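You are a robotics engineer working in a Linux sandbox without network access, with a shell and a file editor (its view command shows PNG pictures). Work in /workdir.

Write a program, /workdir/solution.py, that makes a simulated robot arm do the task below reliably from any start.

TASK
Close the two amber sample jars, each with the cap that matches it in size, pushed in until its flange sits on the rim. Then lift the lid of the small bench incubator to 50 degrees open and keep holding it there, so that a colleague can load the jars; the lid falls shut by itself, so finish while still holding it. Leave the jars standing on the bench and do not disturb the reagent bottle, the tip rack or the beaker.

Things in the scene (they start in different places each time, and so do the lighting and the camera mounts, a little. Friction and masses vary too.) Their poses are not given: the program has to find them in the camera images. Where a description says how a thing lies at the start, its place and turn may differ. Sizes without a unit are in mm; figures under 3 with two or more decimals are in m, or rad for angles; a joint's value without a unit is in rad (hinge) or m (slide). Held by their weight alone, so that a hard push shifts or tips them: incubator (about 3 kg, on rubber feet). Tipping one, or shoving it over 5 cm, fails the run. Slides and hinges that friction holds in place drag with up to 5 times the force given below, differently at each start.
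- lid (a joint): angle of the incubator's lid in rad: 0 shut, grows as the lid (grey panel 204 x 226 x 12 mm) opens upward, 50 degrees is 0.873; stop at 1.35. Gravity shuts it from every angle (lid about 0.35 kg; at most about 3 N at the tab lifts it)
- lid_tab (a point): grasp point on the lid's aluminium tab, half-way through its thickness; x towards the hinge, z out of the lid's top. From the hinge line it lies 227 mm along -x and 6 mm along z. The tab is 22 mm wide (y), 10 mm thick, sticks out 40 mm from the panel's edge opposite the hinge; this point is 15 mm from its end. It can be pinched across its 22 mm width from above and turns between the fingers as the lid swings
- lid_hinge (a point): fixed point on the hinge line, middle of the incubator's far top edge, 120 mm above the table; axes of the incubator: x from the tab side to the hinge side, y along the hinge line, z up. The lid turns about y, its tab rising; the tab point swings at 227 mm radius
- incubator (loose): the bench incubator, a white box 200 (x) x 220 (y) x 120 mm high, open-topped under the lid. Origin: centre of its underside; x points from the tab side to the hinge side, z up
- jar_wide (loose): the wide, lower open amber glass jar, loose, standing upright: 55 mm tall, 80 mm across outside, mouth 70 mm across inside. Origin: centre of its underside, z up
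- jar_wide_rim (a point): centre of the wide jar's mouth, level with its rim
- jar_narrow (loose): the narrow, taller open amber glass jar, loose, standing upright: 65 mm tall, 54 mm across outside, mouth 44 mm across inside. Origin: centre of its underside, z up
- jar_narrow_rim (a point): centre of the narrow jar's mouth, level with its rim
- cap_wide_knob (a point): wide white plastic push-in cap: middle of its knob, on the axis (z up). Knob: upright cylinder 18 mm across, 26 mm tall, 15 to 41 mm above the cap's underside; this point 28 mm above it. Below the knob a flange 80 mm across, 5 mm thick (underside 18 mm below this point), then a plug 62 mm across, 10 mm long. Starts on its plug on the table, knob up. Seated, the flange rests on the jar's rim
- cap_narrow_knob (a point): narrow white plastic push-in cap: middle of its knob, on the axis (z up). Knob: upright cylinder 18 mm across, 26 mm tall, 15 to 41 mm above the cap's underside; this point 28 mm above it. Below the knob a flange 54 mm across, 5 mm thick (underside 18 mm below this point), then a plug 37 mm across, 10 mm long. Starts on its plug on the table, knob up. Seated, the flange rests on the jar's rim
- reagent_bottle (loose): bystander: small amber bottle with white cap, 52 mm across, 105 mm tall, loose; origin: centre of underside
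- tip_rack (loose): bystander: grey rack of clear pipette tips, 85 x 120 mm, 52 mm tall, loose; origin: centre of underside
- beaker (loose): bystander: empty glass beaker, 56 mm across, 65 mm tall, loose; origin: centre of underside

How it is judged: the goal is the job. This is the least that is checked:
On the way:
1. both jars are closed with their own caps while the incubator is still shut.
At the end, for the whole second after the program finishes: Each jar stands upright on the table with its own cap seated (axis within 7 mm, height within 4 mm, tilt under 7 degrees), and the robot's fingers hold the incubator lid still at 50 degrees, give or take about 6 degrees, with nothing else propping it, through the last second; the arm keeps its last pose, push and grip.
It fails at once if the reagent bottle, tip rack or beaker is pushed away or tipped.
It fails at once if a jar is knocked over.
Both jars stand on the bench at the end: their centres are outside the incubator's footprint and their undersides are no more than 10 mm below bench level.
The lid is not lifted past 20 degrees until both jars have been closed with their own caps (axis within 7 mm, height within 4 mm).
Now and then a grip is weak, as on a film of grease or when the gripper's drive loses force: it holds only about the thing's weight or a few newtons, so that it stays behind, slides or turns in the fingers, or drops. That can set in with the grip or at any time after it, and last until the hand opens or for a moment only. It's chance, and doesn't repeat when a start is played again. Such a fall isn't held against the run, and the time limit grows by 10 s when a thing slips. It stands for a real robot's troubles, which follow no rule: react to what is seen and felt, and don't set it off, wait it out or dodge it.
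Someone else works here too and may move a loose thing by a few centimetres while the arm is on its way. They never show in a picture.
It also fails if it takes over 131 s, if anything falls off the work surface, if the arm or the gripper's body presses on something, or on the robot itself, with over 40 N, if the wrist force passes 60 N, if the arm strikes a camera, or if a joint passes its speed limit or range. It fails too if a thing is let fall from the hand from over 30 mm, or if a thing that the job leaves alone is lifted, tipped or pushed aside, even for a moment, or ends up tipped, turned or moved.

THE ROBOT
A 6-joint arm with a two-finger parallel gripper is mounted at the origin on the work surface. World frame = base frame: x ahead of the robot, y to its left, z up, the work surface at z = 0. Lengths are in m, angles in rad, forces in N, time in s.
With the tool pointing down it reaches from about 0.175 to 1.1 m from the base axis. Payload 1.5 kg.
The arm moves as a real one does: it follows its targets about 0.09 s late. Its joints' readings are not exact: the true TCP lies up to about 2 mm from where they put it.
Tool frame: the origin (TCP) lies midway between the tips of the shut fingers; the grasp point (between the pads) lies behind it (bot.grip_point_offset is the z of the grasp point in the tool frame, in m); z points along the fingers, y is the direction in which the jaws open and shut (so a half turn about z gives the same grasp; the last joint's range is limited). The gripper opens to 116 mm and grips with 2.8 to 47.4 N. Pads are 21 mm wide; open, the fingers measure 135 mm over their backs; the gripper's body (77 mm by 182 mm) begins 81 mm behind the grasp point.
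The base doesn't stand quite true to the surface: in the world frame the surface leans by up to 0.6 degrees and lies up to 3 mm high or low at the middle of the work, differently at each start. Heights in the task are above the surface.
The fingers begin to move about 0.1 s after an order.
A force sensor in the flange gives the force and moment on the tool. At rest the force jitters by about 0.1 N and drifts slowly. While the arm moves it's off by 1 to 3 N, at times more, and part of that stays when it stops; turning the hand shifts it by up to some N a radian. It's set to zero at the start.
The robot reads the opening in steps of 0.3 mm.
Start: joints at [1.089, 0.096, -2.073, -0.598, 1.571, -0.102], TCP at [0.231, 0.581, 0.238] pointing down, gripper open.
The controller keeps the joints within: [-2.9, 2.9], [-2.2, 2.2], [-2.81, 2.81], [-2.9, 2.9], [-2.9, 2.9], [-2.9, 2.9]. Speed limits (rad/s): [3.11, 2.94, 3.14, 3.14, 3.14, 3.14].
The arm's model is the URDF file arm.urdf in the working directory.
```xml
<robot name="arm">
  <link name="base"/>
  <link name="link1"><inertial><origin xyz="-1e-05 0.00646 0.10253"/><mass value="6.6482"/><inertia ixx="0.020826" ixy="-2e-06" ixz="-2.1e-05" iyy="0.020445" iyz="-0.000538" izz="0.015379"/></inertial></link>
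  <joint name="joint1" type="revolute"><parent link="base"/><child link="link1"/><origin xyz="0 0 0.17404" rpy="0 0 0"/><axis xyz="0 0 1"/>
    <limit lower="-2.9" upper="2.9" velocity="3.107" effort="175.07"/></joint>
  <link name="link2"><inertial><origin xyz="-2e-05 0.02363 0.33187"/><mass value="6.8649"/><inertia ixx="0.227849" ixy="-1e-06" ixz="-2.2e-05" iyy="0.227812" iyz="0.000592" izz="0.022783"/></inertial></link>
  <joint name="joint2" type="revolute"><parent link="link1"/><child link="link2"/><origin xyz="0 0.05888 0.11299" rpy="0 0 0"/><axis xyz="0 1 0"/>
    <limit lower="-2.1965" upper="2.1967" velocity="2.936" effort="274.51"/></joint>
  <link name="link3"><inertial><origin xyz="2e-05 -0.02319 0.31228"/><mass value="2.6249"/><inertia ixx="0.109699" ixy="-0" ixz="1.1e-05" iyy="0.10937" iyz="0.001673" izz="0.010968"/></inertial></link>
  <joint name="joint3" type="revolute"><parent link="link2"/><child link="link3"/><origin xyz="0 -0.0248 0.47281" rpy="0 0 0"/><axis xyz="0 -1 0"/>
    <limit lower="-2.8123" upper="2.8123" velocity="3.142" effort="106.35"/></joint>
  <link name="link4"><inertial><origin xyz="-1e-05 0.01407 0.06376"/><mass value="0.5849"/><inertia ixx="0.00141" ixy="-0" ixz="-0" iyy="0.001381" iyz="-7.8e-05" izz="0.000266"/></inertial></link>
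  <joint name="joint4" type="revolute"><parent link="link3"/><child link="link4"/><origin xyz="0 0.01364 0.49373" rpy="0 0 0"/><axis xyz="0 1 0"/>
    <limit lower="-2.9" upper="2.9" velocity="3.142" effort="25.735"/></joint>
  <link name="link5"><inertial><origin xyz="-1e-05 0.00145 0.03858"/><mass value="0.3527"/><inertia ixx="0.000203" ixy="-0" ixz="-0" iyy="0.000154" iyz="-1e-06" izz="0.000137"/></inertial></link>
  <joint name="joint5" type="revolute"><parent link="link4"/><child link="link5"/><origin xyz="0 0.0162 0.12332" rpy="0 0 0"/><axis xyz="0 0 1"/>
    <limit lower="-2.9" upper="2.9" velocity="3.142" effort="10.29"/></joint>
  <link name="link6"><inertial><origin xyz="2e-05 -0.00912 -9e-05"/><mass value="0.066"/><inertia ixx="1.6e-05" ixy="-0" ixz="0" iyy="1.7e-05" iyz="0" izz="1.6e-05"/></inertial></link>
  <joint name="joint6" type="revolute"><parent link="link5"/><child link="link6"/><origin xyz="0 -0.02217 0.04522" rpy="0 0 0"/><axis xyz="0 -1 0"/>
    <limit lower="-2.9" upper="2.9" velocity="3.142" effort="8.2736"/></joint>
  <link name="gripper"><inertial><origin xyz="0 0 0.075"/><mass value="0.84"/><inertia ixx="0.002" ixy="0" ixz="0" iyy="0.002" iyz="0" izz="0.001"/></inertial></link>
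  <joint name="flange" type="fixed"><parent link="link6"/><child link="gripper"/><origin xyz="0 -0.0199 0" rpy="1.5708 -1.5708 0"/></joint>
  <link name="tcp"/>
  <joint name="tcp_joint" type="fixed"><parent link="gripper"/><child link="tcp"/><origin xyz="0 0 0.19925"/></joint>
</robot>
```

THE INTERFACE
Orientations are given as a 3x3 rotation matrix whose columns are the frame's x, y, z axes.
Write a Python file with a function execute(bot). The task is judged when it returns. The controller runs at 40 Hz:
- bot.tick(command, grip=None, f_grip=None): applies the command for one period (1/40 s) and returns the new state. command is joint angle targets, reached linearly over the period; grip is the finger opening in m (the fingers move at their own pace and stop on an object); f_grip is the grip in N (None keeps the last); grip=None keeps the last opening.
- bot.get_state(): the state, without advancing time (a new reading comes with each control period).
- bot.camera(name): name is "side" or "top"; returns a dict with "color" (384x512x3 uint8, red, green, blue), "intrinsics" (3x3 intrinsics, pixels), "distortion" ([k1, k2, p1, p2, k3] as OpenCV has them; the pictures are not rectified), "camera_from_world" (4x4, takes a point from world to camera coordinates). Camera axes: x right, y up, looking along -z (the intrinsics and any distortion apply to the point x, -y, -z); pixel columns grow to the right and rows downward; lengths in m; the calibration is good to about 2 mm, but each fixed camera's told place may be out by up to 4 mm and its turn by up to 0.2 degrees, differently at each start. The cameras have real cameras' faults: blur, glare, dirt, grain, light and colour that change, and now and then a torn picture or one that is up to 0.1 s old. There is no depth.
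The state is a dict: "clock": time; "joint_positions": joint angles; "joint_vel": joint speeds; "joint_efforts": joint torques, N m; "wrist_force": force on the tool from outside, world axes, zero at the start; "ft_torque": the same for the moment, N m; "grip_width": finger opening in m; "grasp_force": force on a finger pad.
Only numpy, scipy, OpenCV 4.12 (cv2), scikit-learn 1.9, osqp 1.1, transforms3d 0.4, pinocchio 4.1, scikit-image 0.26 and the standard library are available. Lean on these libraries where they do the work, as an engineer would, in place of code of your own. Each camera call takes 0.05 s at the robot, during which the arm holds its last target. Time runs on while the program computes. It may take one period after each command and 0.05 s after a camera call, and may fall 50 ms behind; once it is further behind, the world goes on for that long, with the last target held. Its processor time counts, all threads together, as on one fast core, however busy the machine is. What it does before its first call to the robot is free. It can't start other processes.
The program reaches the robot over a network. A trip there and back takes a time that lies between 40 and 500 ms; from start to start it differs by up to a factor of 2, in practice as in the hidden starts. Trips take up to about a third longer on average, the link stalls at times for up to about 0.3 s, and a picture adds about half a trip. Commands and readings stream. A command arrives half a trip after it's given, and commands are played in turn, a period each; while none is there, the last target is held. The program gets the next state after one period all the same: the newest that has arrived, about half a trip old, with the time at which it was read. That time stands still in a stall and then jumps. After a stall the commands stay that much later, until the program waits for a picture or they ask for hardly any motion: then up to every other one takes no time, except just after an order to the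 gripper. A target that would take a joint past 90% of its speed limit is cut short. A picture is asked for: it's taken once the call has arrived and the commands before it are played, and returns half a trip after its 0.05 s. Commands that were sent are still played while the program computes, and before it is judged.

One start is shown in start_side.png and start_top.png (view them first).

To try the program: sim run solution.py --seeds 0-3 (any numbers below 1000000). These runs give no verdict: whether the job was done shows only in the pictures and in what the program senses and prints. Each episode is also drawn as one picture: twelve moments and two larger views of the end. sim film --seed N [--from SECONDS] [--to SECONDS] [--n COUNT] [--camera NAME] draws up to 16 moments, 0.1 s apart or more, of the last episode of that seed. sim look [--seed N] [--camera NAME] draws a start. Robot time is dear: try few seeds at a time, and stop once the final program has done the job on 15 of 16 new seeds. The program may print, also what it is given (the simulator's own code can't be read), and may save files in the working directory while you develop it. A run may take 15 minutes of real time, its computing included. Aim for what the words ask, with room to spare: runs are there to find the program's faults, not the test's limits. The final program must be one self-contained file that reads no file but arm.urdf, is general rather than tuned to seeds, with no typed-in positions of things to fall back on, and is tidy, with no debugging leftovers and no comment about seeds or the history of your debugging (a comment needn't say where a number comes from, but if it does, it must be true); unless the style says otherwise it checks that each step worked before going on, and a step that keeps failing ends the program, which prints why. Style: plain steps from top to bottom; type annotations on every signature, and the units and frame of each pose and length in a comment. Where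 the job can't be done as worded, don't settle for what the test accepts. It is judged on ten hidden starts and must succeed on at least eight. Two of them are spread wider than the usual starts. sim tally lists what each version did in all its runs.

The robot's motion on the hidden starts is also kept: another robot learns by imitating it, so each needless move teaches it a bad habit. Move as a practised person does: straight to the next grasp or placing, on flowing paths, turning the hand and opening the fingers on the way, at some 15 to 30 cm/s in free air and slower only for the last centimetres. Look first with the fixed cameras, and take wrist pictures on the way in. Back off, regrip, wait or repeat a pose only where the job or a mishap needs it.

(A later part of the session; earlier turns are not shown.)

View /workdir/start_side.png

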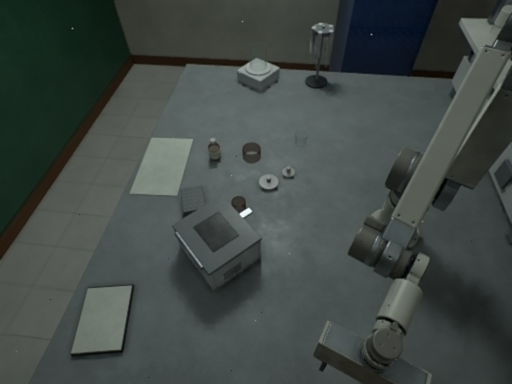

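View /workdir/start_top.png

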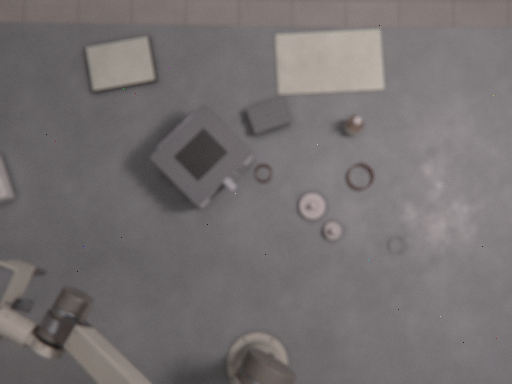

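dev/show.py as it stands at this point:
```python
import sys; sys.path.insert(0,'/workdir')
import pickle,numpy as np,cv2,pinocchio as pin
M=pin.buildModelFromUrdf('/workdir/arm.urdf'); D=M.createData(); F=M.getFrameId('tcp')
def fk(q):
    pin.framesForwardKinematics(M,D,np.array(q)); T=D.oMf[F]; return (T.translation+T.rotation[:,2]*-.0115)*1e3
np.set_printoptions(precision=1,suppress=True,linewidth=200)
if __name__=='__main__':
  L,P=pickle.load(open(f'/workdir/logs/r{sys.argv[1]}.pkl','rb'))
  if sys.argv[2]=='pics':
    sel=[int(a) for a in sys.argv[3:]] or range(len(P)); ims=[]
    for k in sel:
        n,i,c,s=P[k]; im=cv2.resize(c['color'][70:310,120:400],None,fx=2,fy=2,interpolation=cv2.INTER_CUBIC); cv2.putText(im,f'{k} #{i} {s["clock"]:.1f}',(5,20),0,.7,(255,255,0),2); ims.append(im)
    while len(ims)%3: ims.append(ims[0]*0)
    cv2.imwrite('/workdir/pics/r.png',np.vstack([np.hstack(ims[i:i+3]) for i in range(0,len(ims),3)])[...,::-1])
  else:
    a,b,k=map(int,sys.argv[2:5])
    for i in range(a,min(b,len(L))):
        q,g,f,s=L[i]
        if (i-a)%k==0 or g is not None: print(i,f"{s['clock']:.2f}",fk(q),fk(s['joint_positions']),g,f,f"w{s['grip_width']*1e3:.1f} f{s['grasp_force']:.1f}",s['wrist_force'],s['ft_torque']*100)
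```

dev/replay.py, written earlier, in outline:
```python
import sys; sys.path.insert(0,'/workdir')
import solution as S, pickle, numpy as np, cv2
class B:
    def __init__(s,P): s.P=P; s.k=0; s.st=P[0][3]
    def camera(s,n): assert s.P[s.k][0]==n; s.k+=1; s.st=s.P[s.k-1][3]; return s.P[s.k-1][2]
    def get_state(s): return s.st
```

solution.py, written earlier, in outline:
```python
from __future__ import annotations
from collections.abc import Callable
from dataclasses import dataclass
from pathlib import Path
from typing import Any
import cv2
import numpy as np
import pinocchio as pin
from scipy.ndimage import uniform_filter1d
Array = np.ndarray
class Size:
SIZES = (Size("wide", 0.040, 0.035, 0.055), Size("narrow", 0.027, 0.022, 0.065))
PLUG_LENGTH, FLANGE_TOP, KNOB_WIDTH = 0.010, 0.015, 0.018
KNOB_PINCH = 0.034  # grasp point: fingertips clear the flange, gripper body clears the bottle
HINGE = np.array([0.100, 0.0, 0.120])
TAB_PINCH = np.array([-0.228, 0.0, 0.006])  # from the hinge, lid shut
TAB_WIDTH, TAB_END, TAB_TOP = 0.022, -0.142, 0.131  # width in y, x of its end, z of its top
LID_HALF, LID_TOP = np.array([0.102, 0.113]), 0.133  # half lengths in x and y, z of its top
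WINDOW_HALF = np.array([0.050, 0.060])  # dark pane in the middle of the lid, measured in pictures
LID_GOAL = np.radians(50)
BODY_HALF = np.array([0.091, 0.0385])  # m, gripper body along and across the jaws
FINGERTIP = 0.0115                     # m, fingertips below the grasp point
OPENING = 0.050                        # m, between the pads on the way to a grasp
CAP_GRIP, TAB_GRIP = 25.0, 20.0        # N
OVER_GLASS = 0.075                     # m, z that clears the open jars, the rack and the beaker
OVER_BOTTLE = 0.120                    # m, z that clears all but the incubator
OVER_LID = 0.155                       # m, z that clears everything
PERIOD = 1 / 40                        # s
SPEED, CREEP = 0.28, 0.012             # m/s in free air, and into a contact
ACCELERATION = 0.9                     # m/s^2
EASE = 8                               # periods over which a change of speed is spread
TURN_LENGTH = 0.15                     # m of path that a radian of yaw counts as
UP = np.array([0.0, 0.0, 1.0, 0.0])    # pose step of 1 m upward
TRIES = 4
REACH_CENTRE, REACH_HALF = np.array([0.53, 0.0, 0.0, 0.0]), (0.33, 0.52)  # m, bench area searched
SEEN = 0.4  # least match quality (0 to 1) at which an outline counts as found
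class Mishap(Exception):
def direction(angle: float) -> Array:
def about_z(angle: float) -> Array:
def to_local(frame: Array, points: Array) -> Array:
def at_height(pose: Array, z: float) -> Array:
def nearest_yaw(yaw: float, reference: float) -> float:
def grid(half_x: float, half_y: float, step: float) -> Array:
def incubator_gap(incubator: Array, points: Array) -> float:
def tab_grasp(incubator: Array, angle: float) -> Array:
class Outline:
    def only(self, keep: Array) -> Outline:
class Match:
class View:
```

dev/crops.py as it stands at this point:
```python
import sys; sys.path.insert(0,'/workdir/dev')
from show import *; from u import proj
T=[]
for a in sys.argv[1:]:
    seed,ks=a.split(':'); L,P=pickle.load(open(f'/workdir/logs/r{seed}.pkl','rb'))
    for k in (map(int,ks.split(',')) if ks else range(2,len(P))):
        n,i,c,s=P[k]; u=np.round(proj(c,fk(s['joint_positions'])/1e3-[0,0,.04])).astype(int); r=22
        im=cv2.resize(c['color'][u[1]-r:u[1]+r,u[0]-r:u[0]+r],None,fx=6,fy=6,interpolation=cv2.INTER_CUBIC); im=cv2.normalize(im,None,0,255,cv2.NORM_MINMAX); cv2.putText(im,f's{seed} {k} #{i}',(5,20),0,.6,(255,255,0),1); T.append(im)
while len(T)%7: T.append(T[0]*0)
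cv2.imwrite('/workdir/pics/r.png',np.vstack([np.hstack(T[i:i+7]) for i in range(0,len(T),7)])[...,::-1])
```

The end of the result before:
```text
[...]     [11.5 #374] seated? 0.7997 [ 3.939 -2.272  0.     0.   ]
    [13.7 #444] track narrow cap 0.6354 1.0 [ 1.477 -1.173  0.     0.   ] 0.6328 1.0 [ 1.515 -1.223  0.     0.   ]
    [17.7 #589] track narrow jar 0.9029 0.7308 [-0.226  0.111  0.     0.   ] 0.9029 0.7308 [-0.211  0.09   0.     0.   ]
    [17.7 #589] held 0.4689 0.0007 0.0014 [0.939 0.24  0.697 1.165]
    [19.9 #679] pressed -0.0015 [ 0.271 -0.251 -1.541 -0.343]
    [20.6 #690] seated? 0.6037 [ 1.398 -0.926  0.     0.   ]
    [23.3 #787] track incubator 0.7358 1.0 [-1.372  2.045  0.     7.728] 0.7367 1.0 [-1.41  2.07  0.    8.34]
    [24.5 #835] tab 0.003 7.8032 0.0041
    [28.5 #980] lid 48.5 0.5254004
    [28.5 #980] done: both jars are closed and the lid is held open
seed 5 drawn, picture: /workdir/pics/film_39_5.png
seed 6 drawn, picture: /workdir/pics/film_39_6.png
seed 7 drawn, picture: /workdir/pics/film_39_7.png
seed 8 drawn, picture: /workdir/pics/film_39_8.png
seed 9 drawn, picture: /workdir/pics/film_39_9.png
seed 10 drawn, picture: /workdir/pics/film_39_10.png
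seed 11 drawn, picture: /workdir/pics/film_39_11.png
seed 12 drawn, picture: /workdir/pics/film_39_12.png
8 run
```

```bash
cd /workdir; python dev/crops.py 8:2,3,4,5,6,7,8 6:2,3,4,5,6,7,8 11:2,3,4,5,6,7,8 12:2,3,4,5,6,7,8 9:2,3,4,5,6,7,8 10:2,3,4,5,6,7,8; cp pics/r.png pics/r2.png; python dev/show.py 8 pics 2 3 5 6 7 8
```

View /workdir/pics/r2.png

View /workdir/pics/r.png

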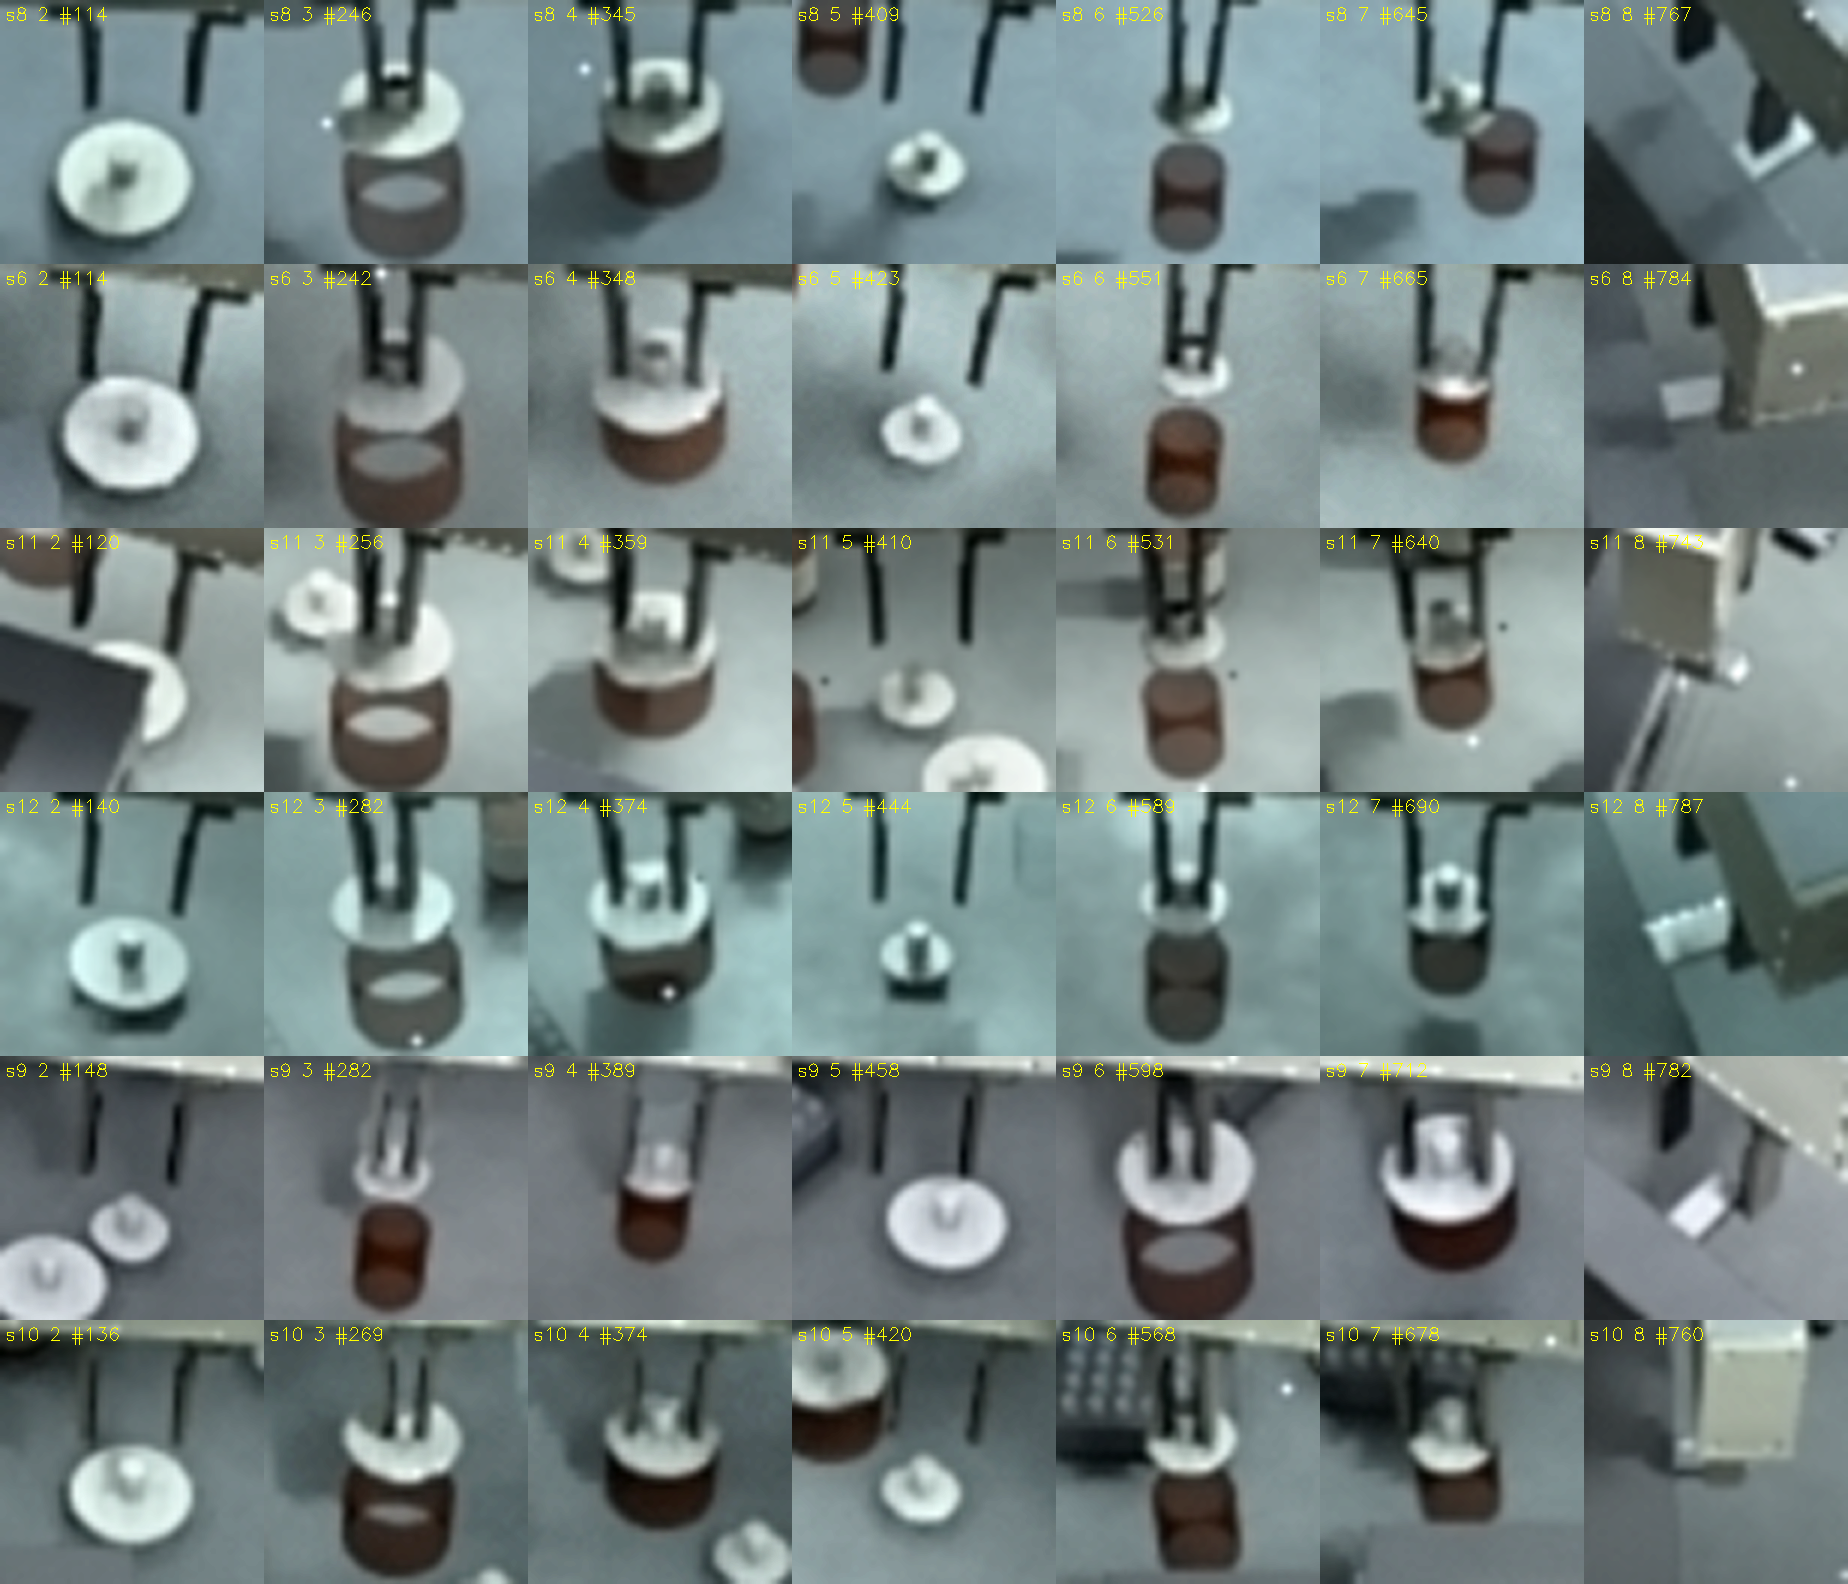

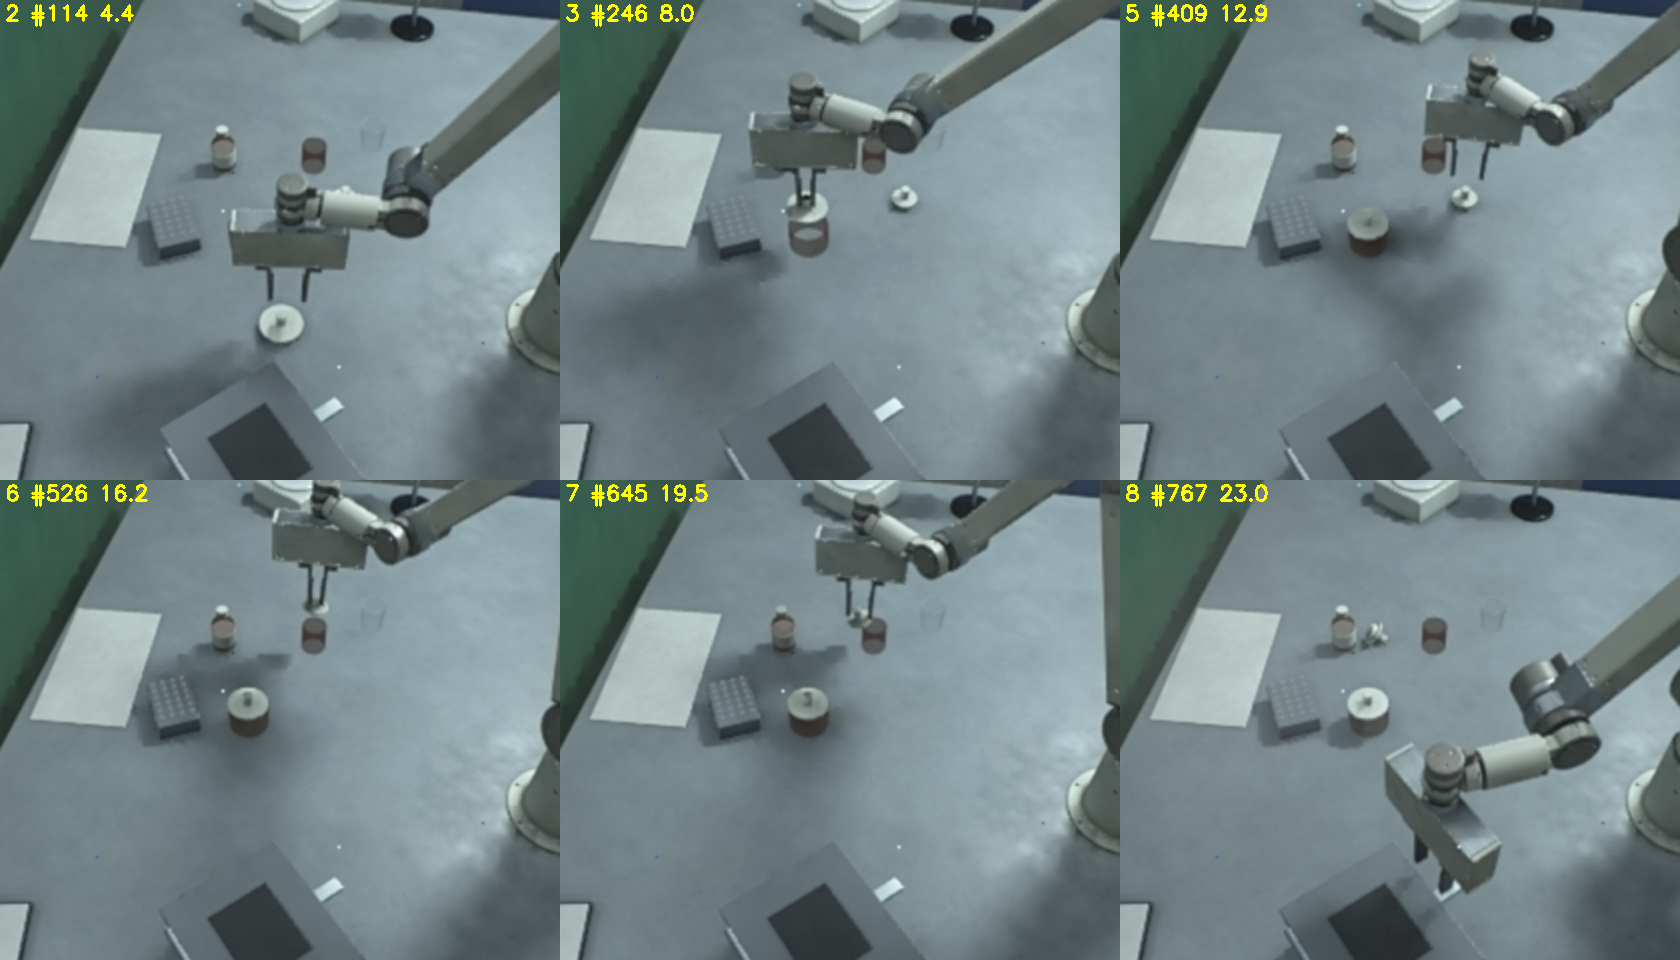

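```bash
cd /workdir; cat > dev/t4.py <<'E'
import sys; sys.path.insert(0,'/workdir/dev')
from replay import *; from solution import *; import glob,re
def fo(w,lo=-.006,hi=.04,n=12):
    return joined('white',[line([w/2,0,lo],[w/2,0,hi],n),line([-w/2,0,hi],[-w/2,0,lo],n)])
for f in sorted(glob.glob('/workdir/logs/r*.pkl'),key=lambda f:int(re.findall(r'\d+',f)[0])):
    L,P=pickle.load(open(f,'rb')); b=B(P); arm=Arm(b); sc=Scene(b); sc.survey(); out=f[14:-4]+' '
    for k in range(2,len(P)):
        n,i,shot,st=P[k]; b.st=st; hand=arm.pose()
        if n!='side' or abs(hand[3])>.5 or hand[2]>.16: continue
        v=View(shot,sc.shift['side']); w=st['grip_width']; a=v.bearing(hand); lat=direction(a+np.pi/2)
        rel=L[i-3][3]['grip_width']<.02 and w>.02
        if rel: continue
        o=fo(w,-.006,.04) if w>.03 else fo(w,.012,.05)
        p=np.append(hand[:3],a+np.pi/2); offs=np.arange(-.014,.0141,.001)[:,None]*lat
        best=max([(v.scores(Outline('white',o.points,sg*o.tangents),p,offs).max(),sg) for sg in (1,-1)][:1])
        s=v.scores(o,p,offs); m=v.refine(o,p+[*offs[s.argmax()],0,0])
        out+=f"| {'OPEN' if w>.03 else 'held'} {(m.pose-p)[:2]@lat*1e3:5.1f} q{m.quality:.2f} "
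        if w<.03:
            size=min(SIZES,key=lambda z:np.linalg.norm((sc.jar[z]-hand)[:2])); e=hand-[0,0,.0335,hand[3]]
            m=v.search(held_cap_outline(size,v,e),e,.009); out+=f'cap {(m.pose-e)[:2]@lat*1e3:5.1f} q{m.quality:.2f} '
    print(out)
E
python dev/t4.py | head -3; sed -i 's/line(\[w\/2,0,lo\],\[w\/2,0,hi\],n),line(\[-w\/2,0,hi\],\[-w\/2,0,lo\],n)/line([w\/2,0,hi],[w\/2,0,lo],n),line([-w\/2,0,lo],[-w\/2,0,hi],n)/' dev/t4.py; python dev/t4.py
```

```text
r0 | OPEN  13.2 q0.45 | held  -8.7 q0.48 cap   3.4 q0.82 | OPEN  -5.6 q0.45 | held -13.1 q0.45 cap   2.0 q0.71 
r1 | OPEN -11.0 q0.41 | held   9.8 q0.56 cap  -1.4 q0.78 | held -10.5 q0.62 cap  -0.9 q0.80 | OPEN  -8.2 q0.41 | held  11.6 q0.44 cap  -2.3 q0.61 
r2 | OPEN   0.7 q0.41 | held  -3.4 q0.40 cap   9.2 q0.83 | OPEN  -0.5 q0.37 | held  -6.8 q0.59 cap   7.0 q0.77 
r0 | OPEN   1.9 q0.79 | held   3.0 q0.64 cap   3.4 q0.82 | OPEN   2.6 q0.76 | held   3.1 q0.61 cap   2.0 q0.71 
r1 | OPEN  -1.9 q0.66 | held  -0.7 q0.59 cap  -1.4 q0.78 | held   0.1 q0.59 cap  -0.9 q0.80 | OPEN  -0.5 q0.75 | held  -1.7 q0.45 cap  -2.3 q0.61 
r2 | OPEN   8.2 q0.72 | held   8.3 q0.63 cap   9.2 q0.83 | OPEN   8.2 q0.81 | held   6.4 q0.64 cap   7.0 q0.77 
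r3 | OPEN   0.4 q0.97 | held   0.9 q0.85 cap   1.8 q0.47 | OPEN   1.2 q0.28 | held   1.2 q0.81 cap   2.4 q0.68 
r4 | OPEN   0.5 q0.89 | held   0.6 q0.79 cap   0.1 q0.45 | OPEN   0.3 q0.89 | held  -0.7 q0.76 cap  -2.2 q0.45 
r5 | OPEN   0.8 q0.47 | held   2.2 q0.63 cap   1.2 q0.73 | OPEN   6.8 q0.43 | held  -1.2 q0.26 cap   0.6 q0.85 
r6 | OPEN  -0.2 q0.93 | held  -0.9 q0.83 cap  -0.0 q0.50 | OPEN  -0.3 q0.93 | held   0.0 q0.82 cap  -1.0 q0.39 
r7 | OPEN   0.9 q0.92 | held   2.1 q0.84 cap   4.0 q0.66 | OPEN   1.1 q0.91 | held   0.2 q0.70 cap   2.7 q0.62 
r8 | OPEN  -0.0 q1.00 | held   0.5 q0.87 cap   0.3 q0.57 | OPEN  -0.0 q0.97 | held   0.5 q0.94 cap   7.4 q0.19 
r9 | OPEN   5.4 q0.73 | held   7.4 q0.38 cap   6.5 q0.68 | OPEN   5.2 q0.80 | held   3.5 q0.23 cap   2.9 q0.82 
r10 | OPEN   0.4 q0.73 | held   1.2 q0.63 cap   0.4 q0.72 | OPEN  -0.2 q0.55 | held  -0.5 q0.63 cap  -1.4 q0.73 
r11 | OPEN  -2.8 q0.81 | held   0.6 q0.82 cap   1.5 q0.44 | OPEN  -2.7 q0.88 | held  -1.5 q0.74 cap  -2.7 q0.40 
r12 | OPEN   2.3 q0.96 | held   3.0 q0.89 cap   3.1 q0.70 | OPEN   4.2 q0.95 | held   3.4 q0.92 cap   3.6 q0.47
```

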